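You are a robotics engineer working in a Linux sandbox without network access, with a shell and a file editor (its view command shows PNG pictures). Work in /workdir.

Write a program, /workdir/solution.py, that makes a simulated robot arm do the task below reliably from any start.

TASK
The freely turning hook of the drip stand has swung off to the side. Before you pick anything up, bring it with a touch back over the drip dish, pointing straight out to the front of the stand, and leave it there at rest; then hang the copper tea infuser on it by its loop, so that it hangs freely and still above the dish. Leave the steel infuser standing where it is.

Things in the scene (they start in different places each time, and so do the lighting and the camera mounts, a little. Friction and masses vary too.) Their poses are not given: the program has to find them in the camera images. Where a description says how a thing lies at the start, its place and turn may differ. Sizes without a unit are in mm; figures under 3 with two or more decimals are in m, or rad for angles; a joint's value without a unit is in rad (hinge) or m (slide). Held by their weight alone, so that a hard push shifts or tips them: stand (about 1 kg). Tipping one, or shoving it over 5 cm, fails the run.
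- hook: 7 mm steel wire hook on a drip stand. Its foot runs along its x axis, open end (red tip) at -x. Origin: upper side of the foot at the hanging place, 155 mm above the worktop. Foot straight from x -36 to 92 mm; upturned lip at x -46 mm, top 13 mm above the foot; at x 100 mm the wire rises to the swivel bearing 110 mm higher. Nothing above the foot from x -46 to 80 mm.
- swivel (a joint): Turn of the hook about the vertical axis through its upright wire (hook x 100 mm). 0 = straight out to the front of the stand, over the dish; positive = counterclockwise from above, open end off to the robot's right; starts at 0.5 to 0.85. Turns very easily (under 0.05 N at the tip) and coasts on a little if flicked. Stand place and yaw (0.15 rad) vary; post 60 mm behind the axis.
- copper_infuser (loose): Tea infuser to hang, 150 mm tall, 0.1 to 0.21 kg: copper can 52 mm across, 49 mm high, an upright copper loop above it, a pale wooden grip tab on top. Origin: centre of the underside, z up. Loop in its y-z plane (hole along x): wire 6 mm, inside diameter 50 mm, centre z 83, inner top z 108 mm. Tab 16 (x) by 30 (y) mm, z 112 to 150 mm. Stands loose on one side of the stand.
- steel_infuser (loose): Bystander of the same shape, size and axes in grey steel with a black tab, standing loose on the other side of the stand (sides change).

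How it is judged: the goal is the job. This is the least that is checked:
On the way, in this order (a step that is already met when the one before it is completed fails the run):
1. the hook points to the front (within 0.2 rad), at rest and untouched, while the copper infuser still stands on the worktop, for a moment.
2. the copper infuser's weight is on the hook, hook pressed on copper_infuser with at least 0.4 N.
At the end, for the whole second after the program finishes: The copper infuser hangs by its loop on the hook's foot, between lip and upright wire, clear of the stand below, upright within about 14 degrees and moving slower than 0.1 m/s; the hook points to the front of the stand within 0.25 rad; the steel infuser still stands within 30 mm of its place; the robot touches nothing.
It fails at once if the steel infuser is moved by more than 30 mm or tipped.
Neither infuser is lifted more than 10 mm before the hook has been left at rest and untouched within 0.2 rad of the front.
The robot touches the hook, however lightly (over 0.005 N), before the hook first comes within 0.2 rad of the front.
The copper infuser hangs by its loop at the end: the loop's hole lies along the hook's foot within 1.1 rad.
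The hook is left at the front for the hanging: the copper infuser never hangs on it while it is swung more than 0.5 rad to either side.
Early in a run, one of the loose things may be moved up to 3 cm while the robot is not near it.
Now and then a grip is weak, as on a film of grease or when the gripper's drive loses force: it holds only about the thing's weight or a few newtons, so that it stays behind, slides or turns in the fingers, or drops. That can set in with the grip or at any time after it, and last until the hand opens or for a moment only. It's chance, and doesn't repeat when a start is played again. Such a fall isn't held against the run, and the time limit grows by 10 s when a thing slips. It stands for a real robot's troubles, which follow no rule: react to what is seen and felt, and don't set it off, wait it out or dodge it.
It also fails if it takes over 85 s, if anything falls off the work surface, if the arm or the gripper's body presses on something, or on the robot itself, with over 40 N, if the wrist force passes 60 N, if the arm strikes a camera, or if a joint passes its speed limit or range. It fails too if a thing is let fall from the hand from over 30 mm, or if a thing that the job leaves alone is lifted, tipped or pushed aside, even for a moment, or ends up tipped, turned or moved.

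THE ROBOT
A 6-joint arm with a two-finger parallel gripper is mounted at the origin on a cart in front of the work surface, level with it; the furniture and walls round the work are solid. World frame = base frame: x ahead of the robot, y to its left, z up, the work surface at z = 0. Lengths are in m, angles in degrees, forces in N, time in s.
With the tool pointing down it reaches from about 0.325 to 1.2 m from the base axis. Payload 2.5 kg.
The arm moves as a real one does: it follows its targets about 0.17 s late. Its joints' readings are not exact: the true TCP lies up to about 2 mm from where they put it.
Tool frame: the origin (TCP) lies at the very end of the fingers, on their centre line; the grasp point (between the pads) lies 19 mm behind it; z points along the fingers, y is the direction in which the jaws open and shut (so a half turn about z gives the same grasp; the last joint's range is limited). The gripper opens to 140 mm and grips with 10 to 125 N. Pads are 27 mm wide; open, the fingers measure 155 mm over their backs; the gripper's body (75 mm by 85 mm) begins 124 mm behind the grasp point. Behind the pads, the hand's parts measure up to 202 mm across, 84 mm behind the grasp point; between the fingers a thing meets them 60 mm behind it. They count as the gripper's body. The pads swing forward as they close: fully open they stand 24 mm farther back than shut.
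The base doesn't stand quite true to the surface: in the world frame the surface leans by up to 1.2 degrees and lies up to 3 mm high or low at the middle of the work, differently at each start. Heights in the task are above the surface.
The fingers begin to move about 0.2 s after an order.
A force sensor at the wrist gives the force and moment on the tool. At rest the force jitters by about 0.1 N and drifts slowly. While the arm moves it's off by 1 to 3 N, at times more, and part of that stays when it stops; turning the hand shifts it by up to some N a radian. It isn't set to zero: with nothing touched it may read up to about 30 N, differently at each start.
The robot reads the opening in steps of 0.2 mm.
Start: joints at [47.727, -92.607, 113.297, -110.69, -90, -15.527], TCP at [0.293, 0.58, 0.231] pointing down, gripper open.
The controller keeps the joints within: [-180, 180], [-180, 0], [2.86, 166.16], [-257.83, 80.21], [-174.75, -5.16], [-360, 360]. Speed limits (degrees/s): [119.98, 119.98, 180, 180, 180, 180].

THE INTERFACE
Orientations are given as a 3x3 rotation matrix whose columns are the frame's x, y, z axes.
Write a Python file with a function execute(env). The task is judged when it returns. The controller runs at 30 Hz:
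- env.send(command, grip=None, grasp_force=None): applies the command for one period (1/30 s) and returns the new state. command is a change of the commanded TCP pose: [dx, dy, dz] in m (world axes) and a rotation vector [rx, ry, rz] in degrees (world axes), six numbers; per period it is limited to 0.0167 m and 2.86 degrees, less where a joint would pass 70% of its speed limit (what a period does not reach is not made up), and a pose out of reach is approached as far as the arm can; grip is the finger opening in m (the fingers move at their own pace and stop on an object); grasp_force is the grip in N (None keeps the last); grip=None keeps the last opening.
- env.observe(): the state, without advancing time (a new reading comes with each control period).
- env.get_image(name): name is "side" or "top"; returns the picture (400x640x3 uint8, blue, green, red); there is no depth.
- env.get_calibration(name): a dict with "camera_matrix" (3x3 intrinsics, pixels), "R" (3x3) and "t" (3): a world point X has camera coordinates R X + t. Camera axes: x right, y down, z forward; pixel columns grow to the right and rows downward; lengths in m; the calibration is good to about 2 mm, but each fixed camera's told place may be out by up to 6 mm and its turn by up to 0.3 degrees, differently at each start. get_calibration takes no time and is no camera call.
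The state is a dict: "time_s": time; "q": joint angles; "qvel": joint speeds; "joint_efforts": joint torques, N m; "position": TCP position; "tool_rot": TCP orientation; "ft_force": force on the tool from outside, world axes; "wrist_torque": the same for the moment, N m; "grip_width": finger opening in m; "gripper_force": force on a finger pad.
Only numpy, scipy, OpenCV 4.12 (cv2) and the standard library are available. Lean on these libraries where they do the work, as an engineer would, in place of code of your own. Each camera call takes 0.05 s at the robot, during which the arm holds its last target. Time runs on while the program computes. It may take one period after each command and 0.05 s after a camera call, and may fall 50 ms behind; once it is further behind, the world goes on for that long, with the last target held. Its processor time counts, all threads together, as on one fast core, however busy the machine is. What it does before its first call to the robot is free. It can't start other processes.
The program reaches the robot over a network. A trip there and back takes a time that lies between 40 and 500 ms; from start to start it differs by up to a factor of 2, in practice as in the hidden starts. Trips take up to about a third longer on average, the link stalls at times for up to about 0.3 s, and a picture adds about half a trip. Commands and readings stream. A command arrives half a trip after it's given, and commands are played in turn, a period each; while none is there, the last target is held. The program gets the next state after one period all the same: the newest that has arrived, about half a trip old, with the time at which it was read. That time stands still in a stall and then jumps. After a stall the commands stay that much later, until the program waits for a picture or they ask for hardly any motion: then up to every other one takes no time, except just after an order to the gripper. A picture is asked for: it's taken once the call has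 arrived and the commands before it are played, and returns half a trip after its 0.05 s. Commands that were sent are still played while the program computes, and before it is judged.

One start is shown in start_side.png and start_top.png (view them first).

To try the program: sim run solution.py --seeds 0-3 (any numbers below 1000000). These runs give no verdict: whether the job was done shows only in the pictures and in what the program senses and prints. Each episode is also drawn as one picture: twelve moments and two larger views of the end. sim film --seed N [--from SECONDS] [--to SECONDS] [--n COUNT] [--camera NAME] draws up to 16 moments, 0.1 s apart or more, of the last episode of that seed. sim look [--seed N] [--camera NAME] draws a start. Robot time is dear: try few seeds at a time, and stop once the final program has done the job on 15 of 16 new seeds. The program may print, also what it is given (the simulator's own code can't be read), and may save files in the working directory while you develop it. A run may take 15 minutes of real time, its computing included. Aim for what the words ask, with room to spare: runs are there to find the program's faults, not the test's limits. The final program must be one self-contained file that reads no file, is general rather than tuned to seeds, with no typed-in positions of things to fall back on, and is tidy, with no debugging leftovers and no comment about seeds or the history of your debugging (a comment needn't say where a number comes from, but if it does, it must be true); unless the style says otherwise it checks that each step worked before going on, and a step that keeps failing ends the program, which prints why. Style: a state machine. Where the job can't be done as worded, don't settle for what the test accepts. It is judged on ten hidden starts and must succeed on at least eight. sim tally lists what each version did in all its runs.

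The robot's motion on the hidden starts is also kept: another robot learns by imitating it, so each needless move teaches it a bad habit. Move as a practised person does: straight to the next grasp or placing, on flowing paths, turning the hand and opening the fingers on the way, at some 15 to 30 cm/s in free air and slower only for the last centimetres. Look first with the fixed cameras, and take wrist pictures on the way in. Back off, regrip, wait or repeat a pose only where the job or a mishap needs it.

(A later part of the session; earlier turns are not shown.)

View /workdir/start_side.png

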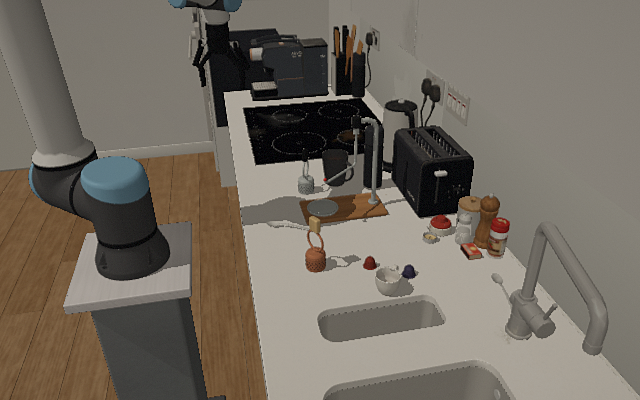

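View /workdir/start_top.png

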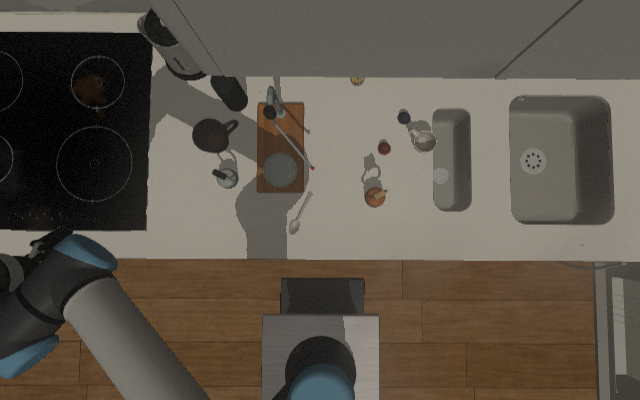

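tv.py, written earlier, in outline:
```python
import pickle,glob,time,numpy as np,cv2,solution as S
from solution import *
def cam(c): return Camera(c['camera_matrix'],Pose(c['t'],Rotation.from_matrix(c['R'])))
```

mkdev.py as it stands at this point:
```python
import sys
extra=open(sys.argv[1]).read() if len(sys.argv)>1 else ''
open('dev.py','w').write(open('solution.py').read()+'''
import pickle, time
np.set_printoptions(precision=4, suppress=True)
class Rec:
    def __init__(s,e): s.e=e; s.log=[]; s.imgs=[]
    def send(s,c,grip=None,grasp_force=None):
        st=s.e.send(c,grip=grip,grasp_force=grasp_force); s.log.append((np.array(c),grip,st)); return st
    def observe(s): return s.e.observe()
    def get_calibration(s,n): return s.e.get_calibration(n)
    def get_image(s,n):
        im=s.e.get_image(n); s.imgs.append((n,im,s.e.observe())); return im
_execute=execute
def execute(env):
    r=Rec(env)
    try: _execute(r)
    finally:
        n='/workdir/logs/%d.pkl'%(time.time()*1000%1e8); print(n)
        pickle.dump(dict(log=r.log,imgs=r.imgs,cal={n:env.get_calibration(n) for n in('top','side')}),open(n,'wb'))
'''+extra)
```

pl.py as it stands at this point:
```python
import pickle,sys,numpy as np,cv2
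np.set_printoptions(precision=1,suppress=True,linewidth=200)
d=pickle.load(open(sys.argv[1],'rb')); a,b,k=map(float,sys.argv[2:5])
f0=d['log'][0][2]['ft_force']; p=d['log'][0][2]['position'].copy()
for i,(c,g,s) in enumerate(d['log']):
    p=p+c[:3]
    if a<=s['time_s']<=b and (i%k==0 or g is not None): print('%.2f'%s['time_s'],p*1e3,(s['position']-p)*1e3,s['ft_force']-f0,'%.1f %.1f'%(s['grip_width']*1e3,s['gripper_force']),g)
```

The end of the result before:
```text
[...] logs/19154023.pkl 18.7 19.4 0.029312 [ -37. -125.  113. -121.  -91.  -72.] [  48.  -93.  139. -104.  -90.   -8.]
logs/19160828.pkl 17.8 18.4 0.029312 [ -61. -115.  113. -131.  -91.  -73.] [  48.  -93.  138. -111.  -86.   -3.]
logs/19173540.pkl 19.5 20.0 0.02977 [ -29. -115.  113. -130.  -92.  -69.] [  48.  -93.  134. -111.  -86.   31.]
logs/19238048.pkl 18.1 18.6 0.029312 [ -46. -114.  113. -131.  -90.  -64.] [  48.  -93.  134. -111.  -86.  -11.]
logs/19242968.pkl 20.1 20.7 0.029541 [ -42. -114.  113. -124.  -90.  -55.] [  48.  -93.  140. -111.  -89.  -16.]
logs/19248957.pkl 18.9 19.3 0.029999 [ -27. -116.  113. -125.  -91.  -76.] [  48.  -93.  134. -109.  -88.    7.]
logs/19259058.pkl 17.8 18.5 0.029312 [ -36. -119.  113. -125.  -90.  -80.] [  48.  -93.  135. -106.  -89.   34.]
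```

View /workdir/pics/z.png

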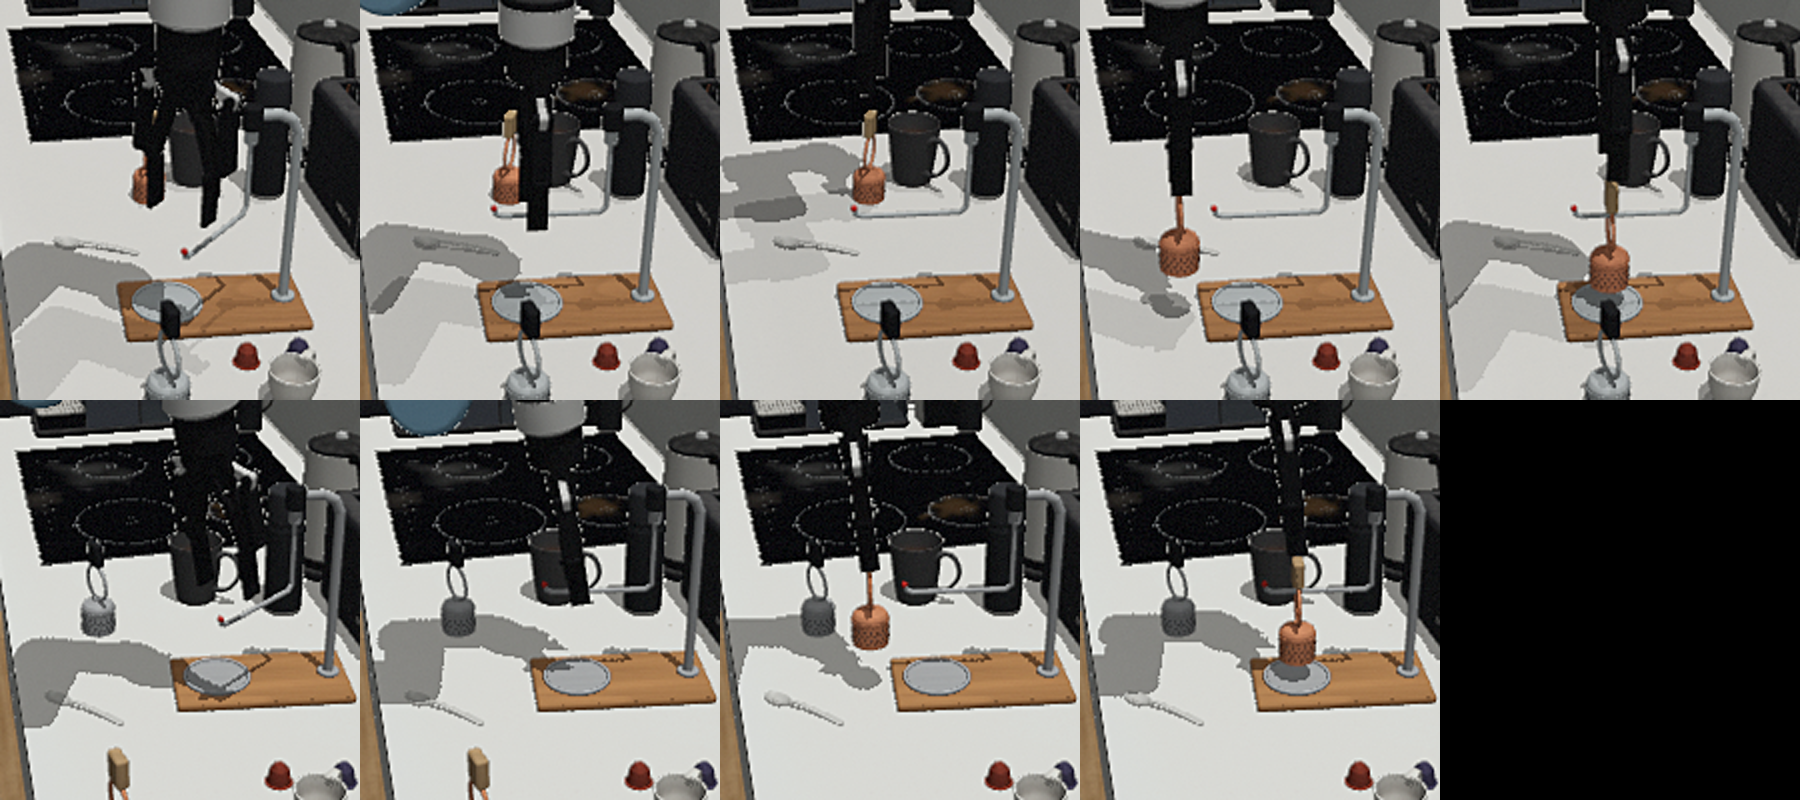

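```bash
cd /workdir; cat > oc.py <<'E'
from tv import *
np.set_printoptions(precision=1,suppress=True)
for f in sorted(glob.glob('logs/*')+glob.glob('old/1[78]*')):
    d=pickle.load(open(f,'rb')); vs=[View(im,cam(d['cal'][n])) for n,im,s in d['imgs'][:2]]
    w,st,inf,an=survey_scene(vs)
    for n,im,s in d['imgs'][2:]:
        if n=='side' and s['time_s']<11 and s['grip_width']>.05:
            v=View(im,vs[1].camera,st); v.classify(refit_stand(v,inf)); p=find_standing([v],around(inf,.045),0); m=Patch(v,INFUSER_MODEL,p).match(p)
            if m<.8: print(f,'%.1f'%s['time_s'],'%.2f'%m,(p.p-inf.p)*1e3,'%.2f'%(p.yaw-inf.yaw))
E
OMP_NUM_THREADS=1 python3 oc.py
cat > x4.py <<'E'

WHEN={0.59:('carry',0),0.68:('carry',30),0.67:('check_hold',0),0.65:('hang',8),0.63:('hang',24),0.60:('carry',42)}
def rig(name):
    f=getattr(Job,name)
    def g(self):
        if not hasattr(self,'plan'): self.plan=WHEN.get(self.key)
        if self.plan and self.plan[0]==name:
            n=self.plan[1]; self.plan=None; env=self.env; send=env.send; k=[0]
            print('FORCED DROP',name,n)
            def s(c,grip=None,grasp_force=None):
                if k[0]==n: grip=0.037
                if k[0]==n+7: grip=0.0
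                k[0]+=1
                return send(c,grip=grip,grasp_force=grasp_force)
            env.send=s
        return f(self)
    g.__name__=name; setattr(Job,name,g)
for n in('carry','check_hold','hang'): rig(n)
_sv=Job.survey
def survey(self):
    r=_sv(self); self.key=round(self.stand.p[0],2); return r
Job.survey=survey
E
python3 mkdev.py x4.py; mv logs/* old/; sim run dev.py --seeds 20,21,22,24,26,27 | grep -v -e 'DBG [ml\[]' | cut -c1-150
```

```text
logs/19173540.pkl 5.2 0.74 [-0.5 -0.4  0. ] 0.02
logs/19259058.pkl 5.1 0.35 [-9.1 -1.6  0. ] 0.27
logs/19259058.pkl 9.0 0.73 [-0.4 -0.5  0. ] -0.01
seed 20: ran (19.95 s, 0.17 s of it while the program computed)
  peaks (forces smoothed over 0.04 s; joint_speed as a share of its limit): {'wrist_N': 5.0, 'joint_speed': 0.33}
  printed:
      0.0 s  survey
      0.5 s  reach_hook
      5.0 s  push_hook
      8.1 s  check_hook
    DBG angle 0.05000000000000071 [0. 0. 0.]
      8.6 s  grasp
     11.8 s  carry
    FORCED DROP carry 0
     14.1 s  check_hold
    DBG held [ 0.0006  0.     -0.0229] 0.003673695337471096 0.05000000000000071
     14.6 s  hang
    DBG contact 0.0019972961597171796
     18.1 s  check_hung
    DBG hung 0.00020711017167811176 0.0013925023210684256 0.010713490371986273 0.045000000000000706
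    Done: the infuser hangs on the hook, which points +0.05 rad from the front.
    /workdir/logs/19619874.pkl
seed 21: ran (30.05 s, 0.44 s of it while the program computed)
  peaks (forces smoothed over 0.04 s; joint_speed as a share of its limit): {'wrist_N': 3.08, 'joint_speed': 0.3}
  printed:
      0.0 s  survey
      0.4 s  reach_hook
      4.6 s  push_hook
      7.9 s  check_hook
    DBG angle -0.004999999999999338 [0. 0. 0.]
      8.3 s  grasp
     11.6 s  carry
    FORCED DROP carry 30
     13.3 s  relocate
     14.2 s  grasp
     16.5 s  relocate
     18.2 s  grasp
     20.0 s  relocate
     21.7 s  grasp
     23.5 s  relocate
     25.2 s  grasp
     26.9 s  relocate
    Stopped: the step 'grasp' keeps failing
    /workdir/logs/19655493.pkl
seed 22: ran (35.36 s, 0.41 s of it while the program computed)
  peaks (forces smoothed over 0.04 s; joint_speed as a share of its limit): {'wrist_N': 5.3, 'joint_speed': 0.32}
  printed:
      0.0 s  survey
      0.5 s  reach_hook
      5.0 s  push_hook
      8.2 s  check_hook
    DBG angle 0.045000000000000706 [0. 0. 0.]
      8.7 s  grasp
     11.9 s  carry
     12.6 s  relocate
     14.1 s  grasp
     15.9 s  carry
     18.2 s  check_hold
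    FORCED DROP check_hold 0
    DBG held [-0.0007  0.      0.0031] 0.006527384368890536 0.0400000000000007
     18.6 s  hang
     19.2 s  relocate
     20.8 s  search
    DBG fallen [ 0.4779 -0.0395  0.0006] [-0.0002 -0.0003  1.    ] -3.06765656445328
     24.4 s  grasp
     28.4 s  carry
     29.2 s  check_hold
    DBG held [-0.0007  0.      0.0009] 0.0004062247768200207 0.0400000000000007
     29.7 s  hang
    DBG contact 0.0005991498665611217
     33.5 s  check_hung
    DBG hung -0.0006308777710170197 0.002556699060545037 0.0021761783812818806 0.045000000000000706
    Done: the infuser hangs on the hook, which points +0.05 rad from the front.
    /workdir/logs/19703376.pkl
seed 24: ran (45.78 s, 0.5 s of it while the program computed)
  peaks (forces smoothed over 0.04 s; joint_speed as a share of its limit): {'wrist_N': 21.74, 'joint_speed': 0.64}
  printed:
      0.0 s  survey
      0.4 s  reach_hook
      4.5 s  push_hook
      8.0 s  check_hook
    DBG angle -0.01999999999999935 [0. 0. 0.]
      8.4 s  grasp
     11.4 s  carry
     13.4 s  check_hold
    DBG held [-0.0011 -0.     -0.0053] 0.008538803803692057 -0.02999999999999936
     13.9 s  hang
    FORCED DROP hang 8
     14.8 s  relocate
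     16.4 s  search
    DBG fallen [0.4439 0.0465 0.0285] [-0.9853  0.0987 -0.1392] 3.0165107682937102
     19.7 s  stand_up
     35.4 s  relocate
     35.8 s  grasp
     37.5 s  carry
     39.6 s  check_hold
    DBG held [-0.0023  0.     -0.0011] 0.016021177972389042 -0.02999999999999936
     40.0 s  hang
    DBG contact 0.00014228240156100025
     43.8 s  check_hung
    DBG hung 0.001094147004687631 0.0008200109510626136 0.011556475943080291 -0.02999999999999936
    Done: the infuser hangs on the hook, which points -0.03 rad from the front.
    /workdir/logs/19709448.pkl
seed 26: ran (17.57 s, 0.17 s of it while the program computed)
  peaks (forces smoothed over 0.04 s; joint_speed as a share of its limit): {'wrist_N': 25.3, 'joint_speed': 0.3}
  printed:
      0.0 s  survey
      0.4 s  reach_hook
      4.7 s  push_hook
      8.1 s  check_hook
    DBG angle 0.020000000000000684 [0. 0. 0.]
      8.5 s  grasp
     10.9 s  carry
     12.5 s  check_hold
    DBG held [-0.0003  0.      0.0018] 0.01102438981945698 0.020000000000000684
     12.9 s  hang
    FORCED DROP hang 24
    DBG contact 0.006007677643214943
     15.8 s  check_hung
    DBG hung -0.01824905236881816 0.0013811638397542847 0.009150674143846191 0.010000000000000675
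    Done: the infuser hangs on the hook, which points +0.01 rad from the front.
    /workdir/logs/19683763.pkl
seed 27: ran (29.87 s, 0.18 s of it while the program computed)
  peaks (forces smoothed over 0.04 s; joint_speed as a share of its limit): {'wrist_N': 2.89, 'joint_speed': 0.29}
  printed:
      0.0 s  survey
      0.5 s  reach_hook
      5.1 s  push_hook
      8.6 s  check_hook
    DBG angle 6.661338147750939e-16 [0. 0. 0.]
      9.0 s  look_from_above
     10.8 s  relocate
     11.3 s  grasp
     12.8 s  carry
    FORCED DROP carry 42
     15.0 s  relocate
     15.9 s  grasp
     17.9 s  relocate
     19.7 s  grasp
     21.5 s  relocate
     23.2 s  grasp
     24.9 s  relocate
     26.7 s  grasp
    Stopped: the step 'relocate' keeps failing
    /workdir/logs/19741348.pkl
seed 20 drawn, picture: /workdir/pics/film_52_20.png
seed 21 drawn, picture: /workdir/pics/film_52_21.png
seed 22 drawn, picture: /workdir/pics/film_52_22.png
seed 24 drawn, picture: /workdir/pics/film_52_24.png
seed 26 drawn, picture: /workdir/pics/film_52_26.png
seed 27 drawn, picture: /workdir/pics/film_52_27.png
6 run
```

```bash
cd /workdir; python3 pl.py logs/19655493.pkl 14.2 17 5;  python3 - <<'E'
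from tv import *
o=[]
for f in ('19655493','19741348'):
    d=pickle.load(open('logs/%s.pkl'%f,'rb')); vs=[View(im,cam(d['cal'][n])) for n,im,s in d['imgs'][:2]]
    w,st,inf,an=survey_scene(vs); r=[]
    for n,im,s in d['imgs'][-5:]:
        v=View(im,vs[1].camera,st); p=find_standing([v],around(upright(*s['position'][:2],0),.14),0); print(s['time_s'],s['position'],p.p,p.yaw,Patch(v,INFUSER_MODEL,p).match(p)); r.append(overlay(im,v,p))
    o.append(np.hstack(r))
cv2.imwrite('pics/z.png',np.vstack(o))
E
```

View /workdir/pics/z.png

View /workdir/pics/film_52_21.png

```text
14.30 [480.4 -14.4 195.8] [0.  0.1 0. ] [ 0.1 -0.6  0.1] 70.1 0.0 0.07
14.37 [480.6 -16.1 195.8] [-0.2  1.9  0. ] [ 0.3 -0.6  0.1] 70.1 0.0 None
14.53 [483.7 -42.7 195.6] [-3.2 28.2  0.2] [0.1 0.1 0.2] 70.1 0.0 None
14.70 [488.9 -88.4 195.4] [-7.4 64.4  0.3] [-0.7  1.1  0.4] 70.1 0.0 None
14.86 [ 494.3 -134.6  195. ] [-8.7 79.6  0.6] [-0.1  1.3  1.4] 70.1 0.0 None
15.03 [ 497.9 -166.8  186.7] [-6.7 65.6  8.8] [ 0.3 -0.3  0.9] 70.1 0.0 None
15.20 [ 498.  -171.   162.5] [-2.  27.3 30.8] [-0.9 -0.8  0.8] 70.1 0.0 None
15.37 [ 497.7 -171.2  141.8] [ 0.4  5.3 37.2] [ 0.1 -1.6  0. ] 70.1 0.0 None
15.53 [ 497.6 -171.3  128.4] [ 0.5  0.9 28. ] [ 0.4 -0.5 -0.8] 70.1 0.0 None
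15.70 [ 497.5 -171.3  122.3] [ 0.3  0.2 16.4] [ 1.6 -0.4  0.1] 70.1 0.0 None
15.83 [ 497.5 -171.3  122. ] [0.1 0.1 6.6] [ 0.7 -0.5  0.3] 70.1 0.0 0.0
15.87 [ 497.5 -171.3  122. ] [0.  0.1 4.9] [0.4 0.1 0.1] 70.1 0.0 None
16.02 [ 497.5 -171.3  122. ] [-0.   0.1  0.8] [ 0.2 -0.4 -0.1] 70.1 0.0 None
16.20 [ 497.5 -171.3  122. ] [0.  0.  0.1] [ 0.4 -0.4 -0.1] 53.8 0.0 None
16.37 [ 497.5 -171.3  122. ] [ 0.1 -0.   0.1] [ 0.4 -0.4  0. ] 12.1 0.0 None
16.53 [ 497.5 -171.3  122. ] [ 0. -0.  0.] [ 0.3 -0.4  0. ] 0.0 0.0 0.07
16.70 [ 497.5 -171.3  122. ] [ 0.1 -0.   0.1] [ 0.3 -0.5  0.1] 0.0 0.0 None
16.87 [ 497.5 -171.3  122. ] [ 0.  0. -0.] [ 0.2 -0.5  0.1] 7.8 0.0 None
14.2 [ 0.48041521 -0.01427293  0.19583171] [ 0.49386109 -0.17142223  0.        ] -0.22424931341244428 0.8032734990119934
18.2083 [ 0.49858233 -0.17074242  0.19482481] [ 0.47659593 -0.17655226  0.        ] -0.21379840758111718 0.7990829944610596
21.7417 [ 0.48047567 -0.17553936  0.19507997] [ 0.47667291 -0.17652035  0.        ] -0.21489731755867547 0.7968735098838806
25.1667 [ 0.48101877 -0.17564635  0.19506491] [ 0.47644527 -0.17665057  0.        ] -0.20973675096982444 0.799446165561676
28.6083 [ 0.48110172 -0.17561247  0.19504429] [ 0.4766296  -0.17668782  0.        ] -0.21253273436255934 0.7981427907943726
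11.2667 [0.54830151 0.25192437 0.19501252] [0.54957501 0.25493412 0.        ] -0.4575977003020451 0.8488316535949707
15.9417 [ 0.42179421 -0.065276    0.19373157] [ 0.38618754 -0.01586757  0.        ] -0.11207195901450004 0.832172155380249
19.6667 [ 0.3850605  -0.01778564  0.19060156] [ 0.40123393 -0.02082997  0.        ] -0.12845991568788132 0.8330144882202148
23.2333 [ 0.40026047 -0.02301313  0.19086884] [ 0.40079226 -0.02096955  0.        ] -0.1227442374742593 0.8303149342536926
26.7083 [ 0.40001921 -0.02366072  0.19084777] [ 0.40091539 -0.02103946  0.        ] -0.11502390580807467 0.8239364624023438
```

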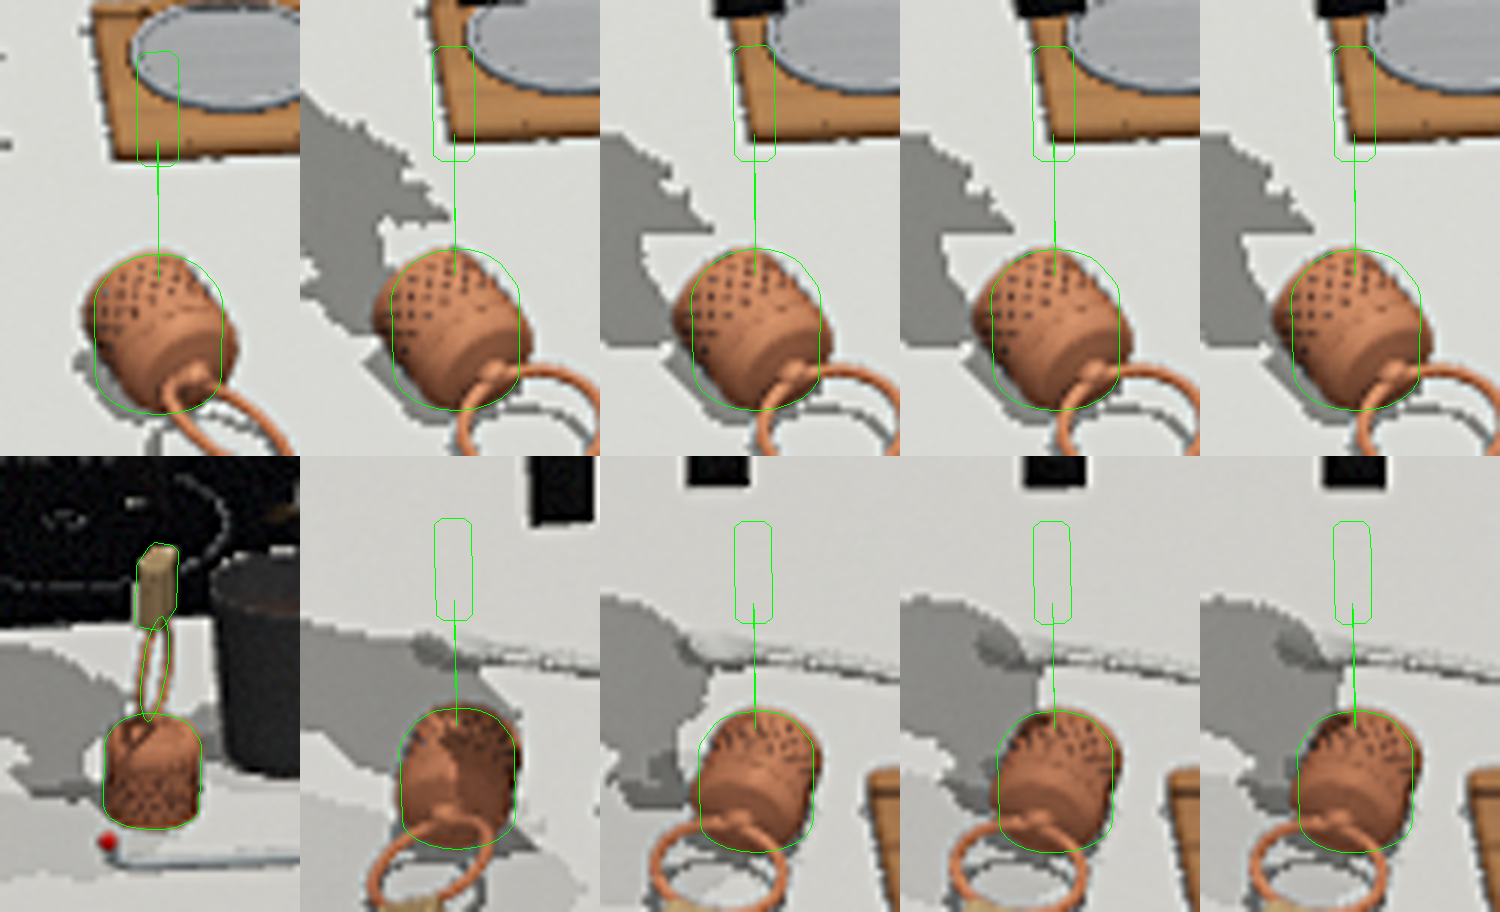

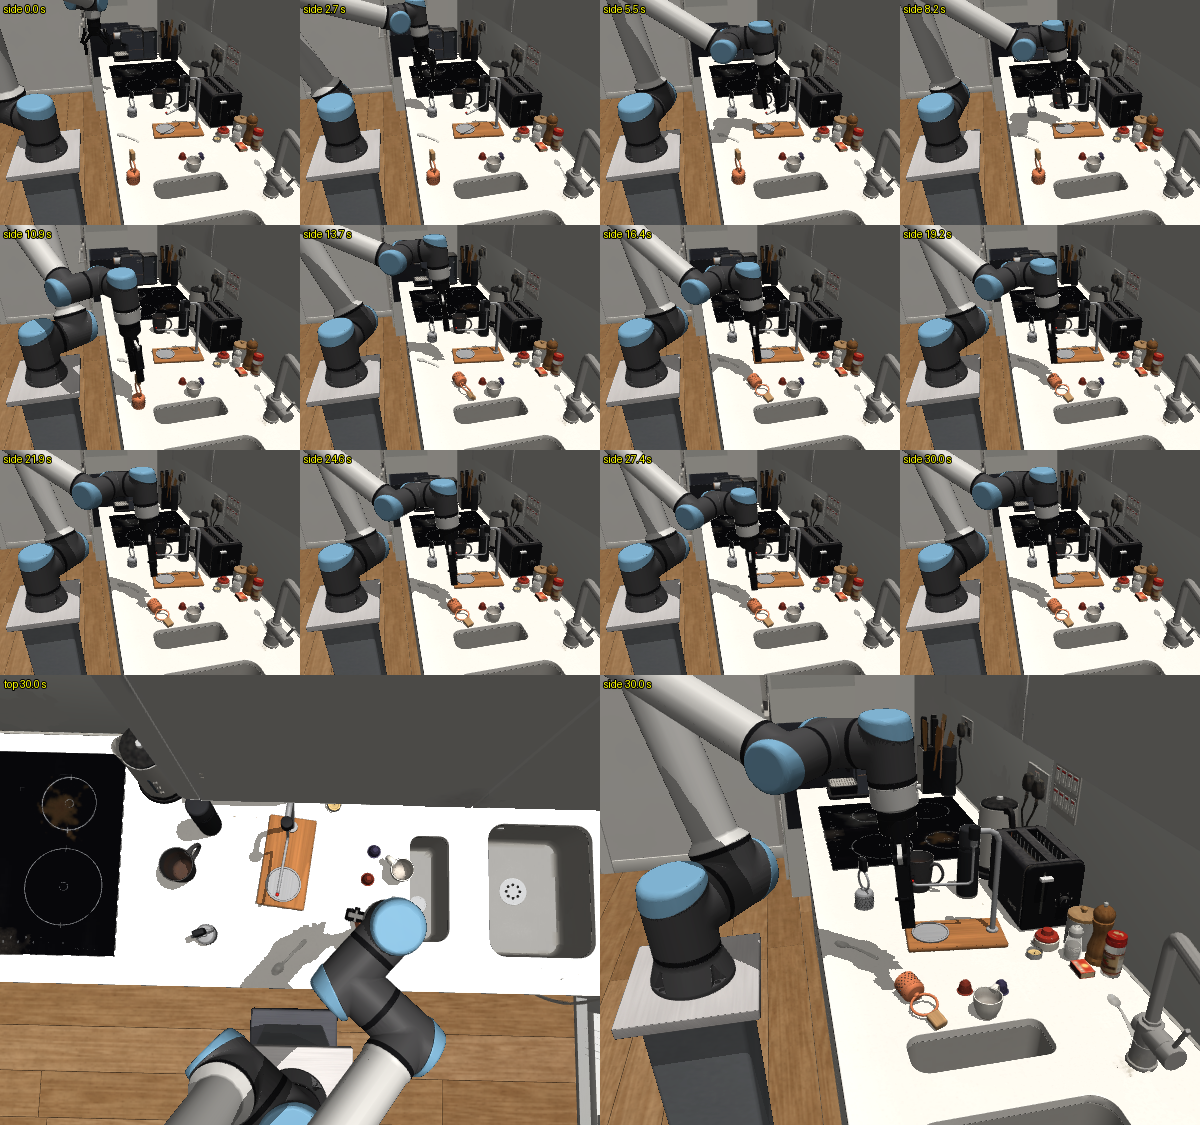

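```bash
cd /workdir; cat > lp.py <<'E'
from tv import *
L=INFUSER_MODEL[1][0]; L=L[(L[:,2]>.068)&(L[:,2]<.104)]
def ls(v,p): return round(float(sample(cv2.dilate(np.float32(v.copper),np.ones((1,3),np.uint8)),v.camera.project(p.apply(L))).mean()),2)
for f in sorted(glob.glob('logs/*')+glob.glob('old/1[79]*')+glob.glob('old/180*')):
    d=pickle.load(open(f,'rb')); vs=[View(im,cam(d['cal'][n])) for n,im,s in d['imgs'][:2]]
    w,st,inf,an=survey_scene(vs); o=[]
    for n,im,s in d['imgs'][1:]:
        if n=='side':
            v=View(im,vs[1].camera,st); r=refit_stand(v,inf); v.classify(r)
            if s['grip_width']>.05:
                p=find_standing([v],grid(SEARCH_X,SEARCH_Y)); 
                if p: o.append('%.0fs:%.2f'%(s['time_s'],ls(v,p)))
    print(f,*o)
o=[]
for f in sorted(glob.glob('data/*')):
    d=pickle.load(open(f,'rb')); vs=[View(d[n],cam(d['c'+n])) for n in('top','side')]; w,st,inf,an=survey_scene(vs); o.append((ls(vs[0],inf),ls(vs[1],inf)))
print(o)
E
OMP_NUM_THREADS=1 python3 lp.py; sim film --seed 24 --from 19 --to 36 --n 16 --camera side
```

View /workdir/pics/part_10_24.png

```text
logs/19619874.pkl 1s:0.98 5s:0.98 9s:0.98 19s:0.83
logs/19655493.pkl 0s:0.88 5s:0.91 8s:0.90 14s:0.22 18s:0.21 22s:0.25 25s:0.22 29s:0.25
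logs/19683763.pkl 0s:0.84 5s:0.82 8s:0.77 16s:0.87
logs/19703376.pkl 0s:0.82 5s:0.80 9s:0.80 14s:0.81 21s:0.92 24s:0.87 34s:0.83
logs/19709448.pkl 0s:0.73 5s:0.74 8s:0.73 16s:0.00 19s:0.01 36s:0.98 44s:0.81
logs/19741348.pkl 0s:0.97 9s:0.98 11s:0.96 16s:0.16 20s:0.17 23s:0.17 27s:0.17
old/17313884.pkl 0s:0.73 4s:0.74 8s:0.74
old/17964059.pkl 0s:0.88 4s:0.89 7s:0.89 17s:0.87
old/17965178.pkl 1s:0.97 4s:0.98 8s:0.97 10s:0.96 20s:0.86
old/17977906.pkl 0s:0.96 4s:0.69 7s:0.96 10s:0.96 20s:0.86
old/18001860.pkl 1s:0.96 4s:0.97 8s:0.96 11s:0.97 14s:0.97 24s:0.91
old/18056491.pkl 0s:0.73 4s:0.73 7s:0.75 16s:0.90
old/19151311.pkl 0s:0.92 4s:0.88 8s:0.88 17s:0.91
old/19154023.pkl 1s:0.98 5s:0.98 9s:0.97 18s:0.83
old/19160828.pkl 0s:0.88 5s:0.91 8s:0.90 18s:0.94
old/19173540.pkl 0s:0.82 5s:0.79 9s:0.81 19s:0.84
old/19238048.pkl 0s:0.73 5s:0.73 8s:0.72 18s:0.83
old/19242968.pkl 0s:0.80 5s:0.84 8s:0.84 17s:0.82
old/19248957.pkl 0s:0.84 5s:0.82 8s:0.79 17s:0.82
old/19259058.pkl 0s:0.97 9s:0.98 11s:0.96 20s:0.82
[(0.81, 0.95), (0.89, 0.93), (0.42, 0.91), (0.66, 0.98), (0.97, 0.7), (0.79, 0.97), (0.74, 0.91), (0.98, 0.79), (0.85, 0.9), (0.61, 0.91), (0.92, 0.75), (0.99, 0.98), (0.98, 0.91), (0.94, 0.98), (0.48, 0.81), (0.88, 0.85)]
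picture: /workdir/pics/part_10_24.png
```

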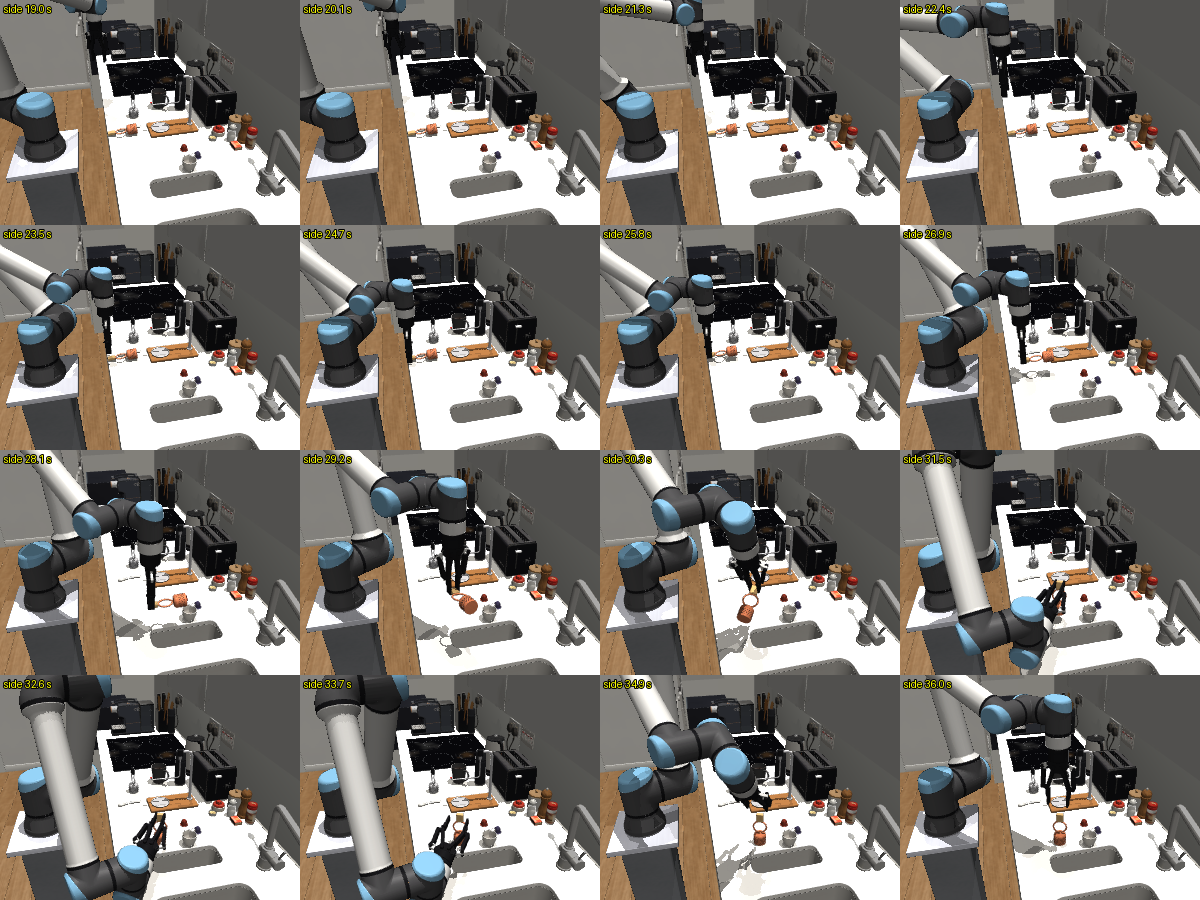

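```bash
cd /workdir; python3 pl.py logs/19703376.pkl 11.6 12.8 2; echo; python3 pl.py logs/19709448.pkl 11.2 14 4; python3 -c "
import pickle,numpy as np
np.set_printoptions(precision=0,suppress=True)
d=pickle.load(open('logs/19709448.pkl','rb'))
for c,g,s in d['log'][::10]:
    if 19.5<s['time_s']<36: print('%.1f'%s['time_s'],s['q'],s['qvel'],s['ft_force']-d['log'][0][2]['ft_force'],s['position']*1e3,round(s['grip_width'],3))"
```

```text
11.65 [435.2 328.8 118.8] [-0.  -0.   0.2] [0.1 0.4 0. ] 69.2 0.0 None
11.72 [435.2 328.8 118.8] [ 0.  -0.   0.1] [ 0.1  0.3 -0.1] 53.8 0.0 None
11.78 [435.2 328.8 118.8] [ 0.  -0.   0.1] [ 0.2  0.5 -0. ] 37.3 0.0 None
11.85 [435.2 328.8 118.8] [0. 0. 0.] [-0.1  0.2  0.5] 29.5 19.7 None
11.92 [435.2 328.8 118.9] [ 0.  0. -0.] [-0.1  0.3  0.5] 29.5 19.7 None
11.98 [435.2 328.8 119.9] [ 0. -0. -1.] [-0.1  0.3  0.5] 29.5 19.7 None
12.05 [435.2 328.8 123.5] [-0.  -0.  -4.7] [-0.4 -0.3  0.9] 29.1 20.2 None
12.12 [435.3 328.8 130.5] [ -0.   -0.  -11.7] [ 0.1  0.3 -0.1] 29.5 8.5 None
12.18 [435.3 328.9 140.2] [ -0.2  -0.1 -21.3] [ 0.2  0.6 -0.8] 29.8 7.6 None
12.24 [435.4 328.6 150.6] [ -0.3   0.2 -31.1] [ 0.1  0.4 -1.3] 29.8 7.4 None
12.32 [435.8 326.1 159.8] [ -0.8   2.6 -37.7] [ 0.3  0.  -1.9] 29.8 7.0 None
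12.38 [436.7 319.1 166.4] [ -1.7   9.6 -40.2] [ 0.2  0.3 -1.8] 29.8 6.4 None
12.45 [438.2 307.3 170.1] [ -3.1  21.4 -35.9] [-0.8  0.5 -0.3] 29.8 5.3 None
12.52 [440.1 292.4 172. ] [ -4.7  36.  -29. ] [-0.4  1.  -0.5] 29.5 5.3 None
12.58 [442.1 276.6 173.4] [ -6.2  50.  -21.4] [-0.2  1.6  1.1] 12.4 0.0 None
12.65 [443.2 268.7 174.1] [ -6.5  53.1 -14.4] [-0.1  1.5  0.8] 0.2 0.0 0.07
12.72 [443.2 268.7 174.1] [-5.3 44.7 -8.8] [-0.2  1.7  1.7] 0.0 0.0 None
12.78 [443.2 268.7 174.1] [-3.7 32.9 -5.1] [-0.2  0.7  0.2] 0.0 0.0 None

11.28 [ 505.6 -241.   114.8] [-0.  0.  0.] [ 0.3  0.5 -0. ] 41.4 0.0 None
11.41 [ 505.6 -241.   114.8] [ 0.1 -0.1  0.1] [0.6 0.3 1.4] 29.3 18.2 None
11.54 [ 505.6 -241.   115.9] [ 0.1 -0.1 -1. ] [0.5 0.3 1.5] 29.3 18.2 None
11.68 [ 505.5 -241.2  126.5] [  0.2   0.  -11.6] [0.6 0.2 0.9] 29.3 18.2 None
11.82 [ 505.3 -241.   146.6] [  0.1   0.1 -30.4] [ 0.7  0.1 -2.2] 29.3 18.0 None
11.95 [ 504.  -231.7  162.7] [  1.2  -9.2 -37.4] [ 0.5  0.1 -2.2] 29.3 18.0 None
12.08 [ 500.8 -205.1  169.3] [  4.4 -35.3 -26.9] [-0.1 -0.4 -1.6] 29.3 18.0 None
12.22 [ 497.1 -173.6  173.2] [  7.1 -58.3 -15. ] [ 0.  -0.5  0. ] 29.3 18.0 None
12.34 [ 493.4 -142.   177.1] [  8.5 -69.  -10.4] [-0.6  1.5 -1.2] 29.3 18.0 None
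12.47 [ 489.7 -110.5  180.9] [  8.7 -71.3  -9.2] [ 0.6  0.5 -1.8] 29.3 18.0 None
12.62 [486.  -78.9 184.8] [  8.6 -69.8  -8.7] [-0.4  0.9 -0.6] 29.3 17.9 None
12.74 [482.3 -47.4 188.7] [  8.9 -71.8  -8.8] [ 0.4  0.6 -1.2] 29.5 9.4 None
12.88 [479.2 -17.4 192. ] [  8.  -68.3  -8.1] [-0.9  1.1 -1.3] 29.1 23.0 None
13.02 [478.3   6.9 193.3] [  5.2 -61.2  -5.6] [-0.1  0.3 -2.9] 29.1 23.0 None
13.15 [478.6  28.3 193.6] [  1.8 -52.8  -2.7] [-0.   1.9 -0.6] 29.1 23.0 None
13.28 [478.9  44.6 193.8] [  0.2 -45.1  -1.2] [ 0.   0.2 -1.1] 29.1 23.0 None
13.42 [479.   48.9 193.8] [ -0.1 -25.9  -0.5] [ 1.1  0.1 -0.7] 29.1 23.0 None
13.54 [479.   49.  193.8] [ -0.1 -10.2  -0.3] [ 0.7  1.  -1.5] 29.1 23.0 None
13.94 [479.2  49.  193.9] [-0.4 -0.1 -0.2] [ 0.3  0.6 -1.2] 29.1 23.0 None
20.1 [  48.  -94.  114. -111.  -90.  -16.] [-0. -0. -0.  0.  0. -0.] [-0. -0. -0.] [290. 576. 234.] 0.07
20.4 [  47.  -95.  115. -111.  -90.  -20.] [-11. -13.  13.   1.   0. -44.] [-0.  1.  0.] [291. 562. 234.] 0.07
20.7 [  40. -102.  122. -110.  -90.  -44.] [-24. -25.  20.   5.   0. -82.] [ 0. -0.  2.] [295. 479. 230.] 0.07
21.1 [  32. -110.  128. -108.  -90.  -71.] [-31. -26.  16.   9.   0. -89.] [1. 1. 0.] [298. 390. 227.] 0.07
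21.4 [  22. -117.  132. -105.  -90.  -97.] [-10.  -7.   4.   3.   0. -26.] [ 0. -2. -1.] [301. 312. 225.] 0.07
21.7 [  15. -122.  134. -103.  -90. -115.] [-41. -23.  10.  13.   0. -96.] [-1. -0. -0.] [303. 263. 225.] 0.07
22.1 [  -1. -129.  137.  -98.  -89. -151.] [ -53.  -19.    7.   14.    1. -112.] [ 2. -2.  0.] [307. 171. 224.] 0.07
22.4 [ -19. -134.  138.  -95.  -89. -188.] [-41.  -7.   6.   1.   0. -83.] [ 2. -2.  1.] [310.  80. 220.] 0.07
22.7 [ -24. -134.  142.  -98.  -89. -198.] [ -1.   3.  15. -18.   0.  -3.] [ 1. -0. -0.] [311.  56. 180.] 0.07
23.1 [ -24. -132.  147. -105.  -89. -199.] [  0.   8.  15. -22.  -0.   0.] [ 1. -0.  0.] [311.  56. 127.] 0.07
23.4 [ -24. -129.  152. -113.  -89. -198.] [  0.  13.  14. -26.   0.   1.] [ 0. -1. -0.] [312.  57.  75.] 0.07
23.7 [ -24. -126.  155. -120.  -89. -198.] [  0.   6.   5. -11.  -0.   0.] [ 1. -0. -0.] [312.  57.  39.] 0.07
24.1 [ -24. -124.  156. -122.  -89. -198.] [ 0.  5.  3. -8.  0.  0.] [ 0. -0.  0.] [312.  58.  25.] 0.07
24.4 [ -24. -122.  157. -125.  -89. -198.] [ 0.  6.  3. -9. -0.  0.] [ 1. -1.  0.] [312.  58.  11.] 0.07
24.7 [ -24. -121.  158. -127.  -89. -198.] [ 0.  1.  0. -1. -0. -0.] [ 1. -1.  0.] [312.  58.   4.] 0.07
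25.1 [ -24. -121.  158. -127.  -89. -198.] [-0. -0. -0.  0.  0. -0.] [ 1. -1.  3.] [312.  58.   3.] 0.027
25.4 [ -24. -121.  158. -127.  -89. -198.] [-0. -0. -0.  0.  0. -0.] [ 1. -1.  3.] [312.  58.   4.] 0.027
25.7 [ -24. -123.  157. -124.  -89. -198.] [ -0. -11.  -7.  18.   0.  -0.] [ 1. -0. -1.] [311.  58.  16.] 0.027
26.1 [ -25. -126.  154. -118.  -89. -199.] [-11.  -4.  -7.  11.   0. -12.] [-0.  0. -0.] [313.  53.  47.] 0.027
26.4 [ -32. -125.  152. -118.  -89. -206.] [-24.  11.  -7.  -4.  -0. -24.] [ 1. -1. -2.] [332.   4.  62.] 0.027
26.7 [ -39. -120.  149. -119.  -89. -213.] [-18.  15.  -9.  -6.   0. -18.] [ 3.  0. -1.] [354. -57.  72.] 0.027
27.1 [ -44. -115.  146. -121.  -89. -219.] [-14.  17. -12.  -5.   0. -14.] [ 0.  0. -2.] [ 377. -119.   81.] 0.027
27.4 [ -48. -109.  142. -123.  -89. -223.] [-10.  17. -14.  -3.  -0. -10.] [ 0. -0. -0.] [ 400. -181.   91.] 0.027
27.7 [ -51. -103.  137. -123.  -89. -226.] [ -8.  16. -15.  -1.   0.  -8.] [ 2. -0. -1.] [ 423. -243.  101.] 0.027
28.1 [ -54.  -98.  132. -123.  -89. -228.] [ -5.  13. -16.   3.  -0.   3.] [ 1. -1. -2.] [ 445. -302.  111.] 0.027
28.4 [ -54.  -98.  128. -119.  -89. -214.] [ -1.  -7. -10.  17.   0.  64.] [-0. -1. -1.] [ 454. -327.  145.] 0.027
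28.7 [ -55. -100.  125. -114.  -89. -192.] [-0. -4. -5.  9.  0. 68.] [ 0. -2. -1.] [ 454. -329.  186.] 0.027
29.1 [ -55. -100.  124. -113.  -89. -169.] [-0. -0. -0.  0. -0. 68.] [ 0.  0. -1.] [ 454. -328.  194.] 0.027
29.4 [ -55. -100.  124. -113.  -89. -146.] [ 0.  0. -0.  0.  0. 68.] [ 0. -0. -1.] [ 454. -328.  194.] 0.027
29.7 [ -55. -100.  124. -113.  -89. -124.] [-4.  0. -1.  4.  7. 55.] [-1.  1. -2.] [ 454. -328.  194.] 0.027
30.1 [ -60.  -99.  123. -107.  -79. -121.] [-24.   8.  -5.  29.  42. -26.] [ 0.  0. -0.] [ 460. -317.  191.] 0.027
30.4 [ -68.  -95.  121.  -96.  -66. -132.] [-19.  17.  -5.  37.  35. -36.] [-0. -1. -0.] [ 469. -300.  188.] 0.027
30.7 [ -73.  -88.  120.  -83.  -56. -145.] [-12.  25.  -5.  41.  25. -42.] [-1. -0. -2.] [ 479. -283.  184.] 0.027
31.1 [ -76.  -79.  118.  -69.  -50. -160.] [ -5.  31.  -6.  45.  15. -47.] [ 1. -1. -1.] [ 489. -266.  181.] 0.027
31.4 [ -76.  -67.  116.  -53.  -46. -177.] [  2.  36.  -7.  46.   6. -52.] [-1. -1. -3.] [ 499. -249.  178.] 0.027
31.7 [ -75.  -59.  115.  -44.  -46. -188.] [ 1. 10. -1.  3.  0. -9.] [ 0. -0. -3.] [ 505. -239.  170.] 0.027
32.1 [ -75.  -57.  115.  -45.  -46. -189.] [ 0.  4.  0. -5.  0. -0.] [-0. -0. -3.] [ 506. -238.  154.] 0.027
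32.4 [ -75.  -56.  115.  -46.  -46. -189.] [ 0.  2.  0. -2. -0. -0.] [ 0. -0. -2.] [ 506. -238.  139.] 0.027
32.7 [ -75.  -56.  115.  -46.  -46. -189.] [-0.  0.  0.  0. -0. -0.] [-3. -2. 22.] [ 506. -238.  137.] 0.027
33.1 [ -75.  -56.  115.  -46.  -46. -189.] [ 0. -0. -0.  0.  0. -0.] [-0. -0. -1.] [ 506. -238.  138.] 0.06
33.4 [ -75.  -56.  115.  -46.  -46. -189.] [-3.  2. -2.  0. -3.  1.] [-0.  1. -1.] [ 505. -240.  137.] 0.07
33.7 [ -77.  -55.  113.  -46.  -48. -188.] [-4. -5. -4.  8. -4.  1.] [-1. -1. -1.] [ 490. -267.  140.] 0.07
34.1 [ -78.  -60.  113.  -44.  -48. -186.] [ -1. -29.   5. -19.   1.  30.] [ 0.  1. -1.] [ 486. -273.  179.] 0.07
34.4 [ -77.  -74.  116.  -60.  -49. -168.] [  6. -44.  11. -57.  -9.  61.] [ 0. -1.  0.] [ 485. -272.  191.] 0.07
34.7 [ -73.  -87.  119.  -78.  -54. -148.] [ 17. -35.   9. -55. -24.  58.] [-0.  0. -1.] [ 485. -272.  195.] 0.07
35.1 [ -65.  -97.  122.  -96.  -65. -129.] [ 31. -21.   6. -46. -43.  52.] [-0.  0.  0.] [ 485. -272.  199.] 0.07
35.4 [ -53. -101.  123. -109.  -82. -113.] [ 34.  -5.   2. -26. -48.  38.] [1. 1. 0.] [ 485. -272.  204.] 0.07
```

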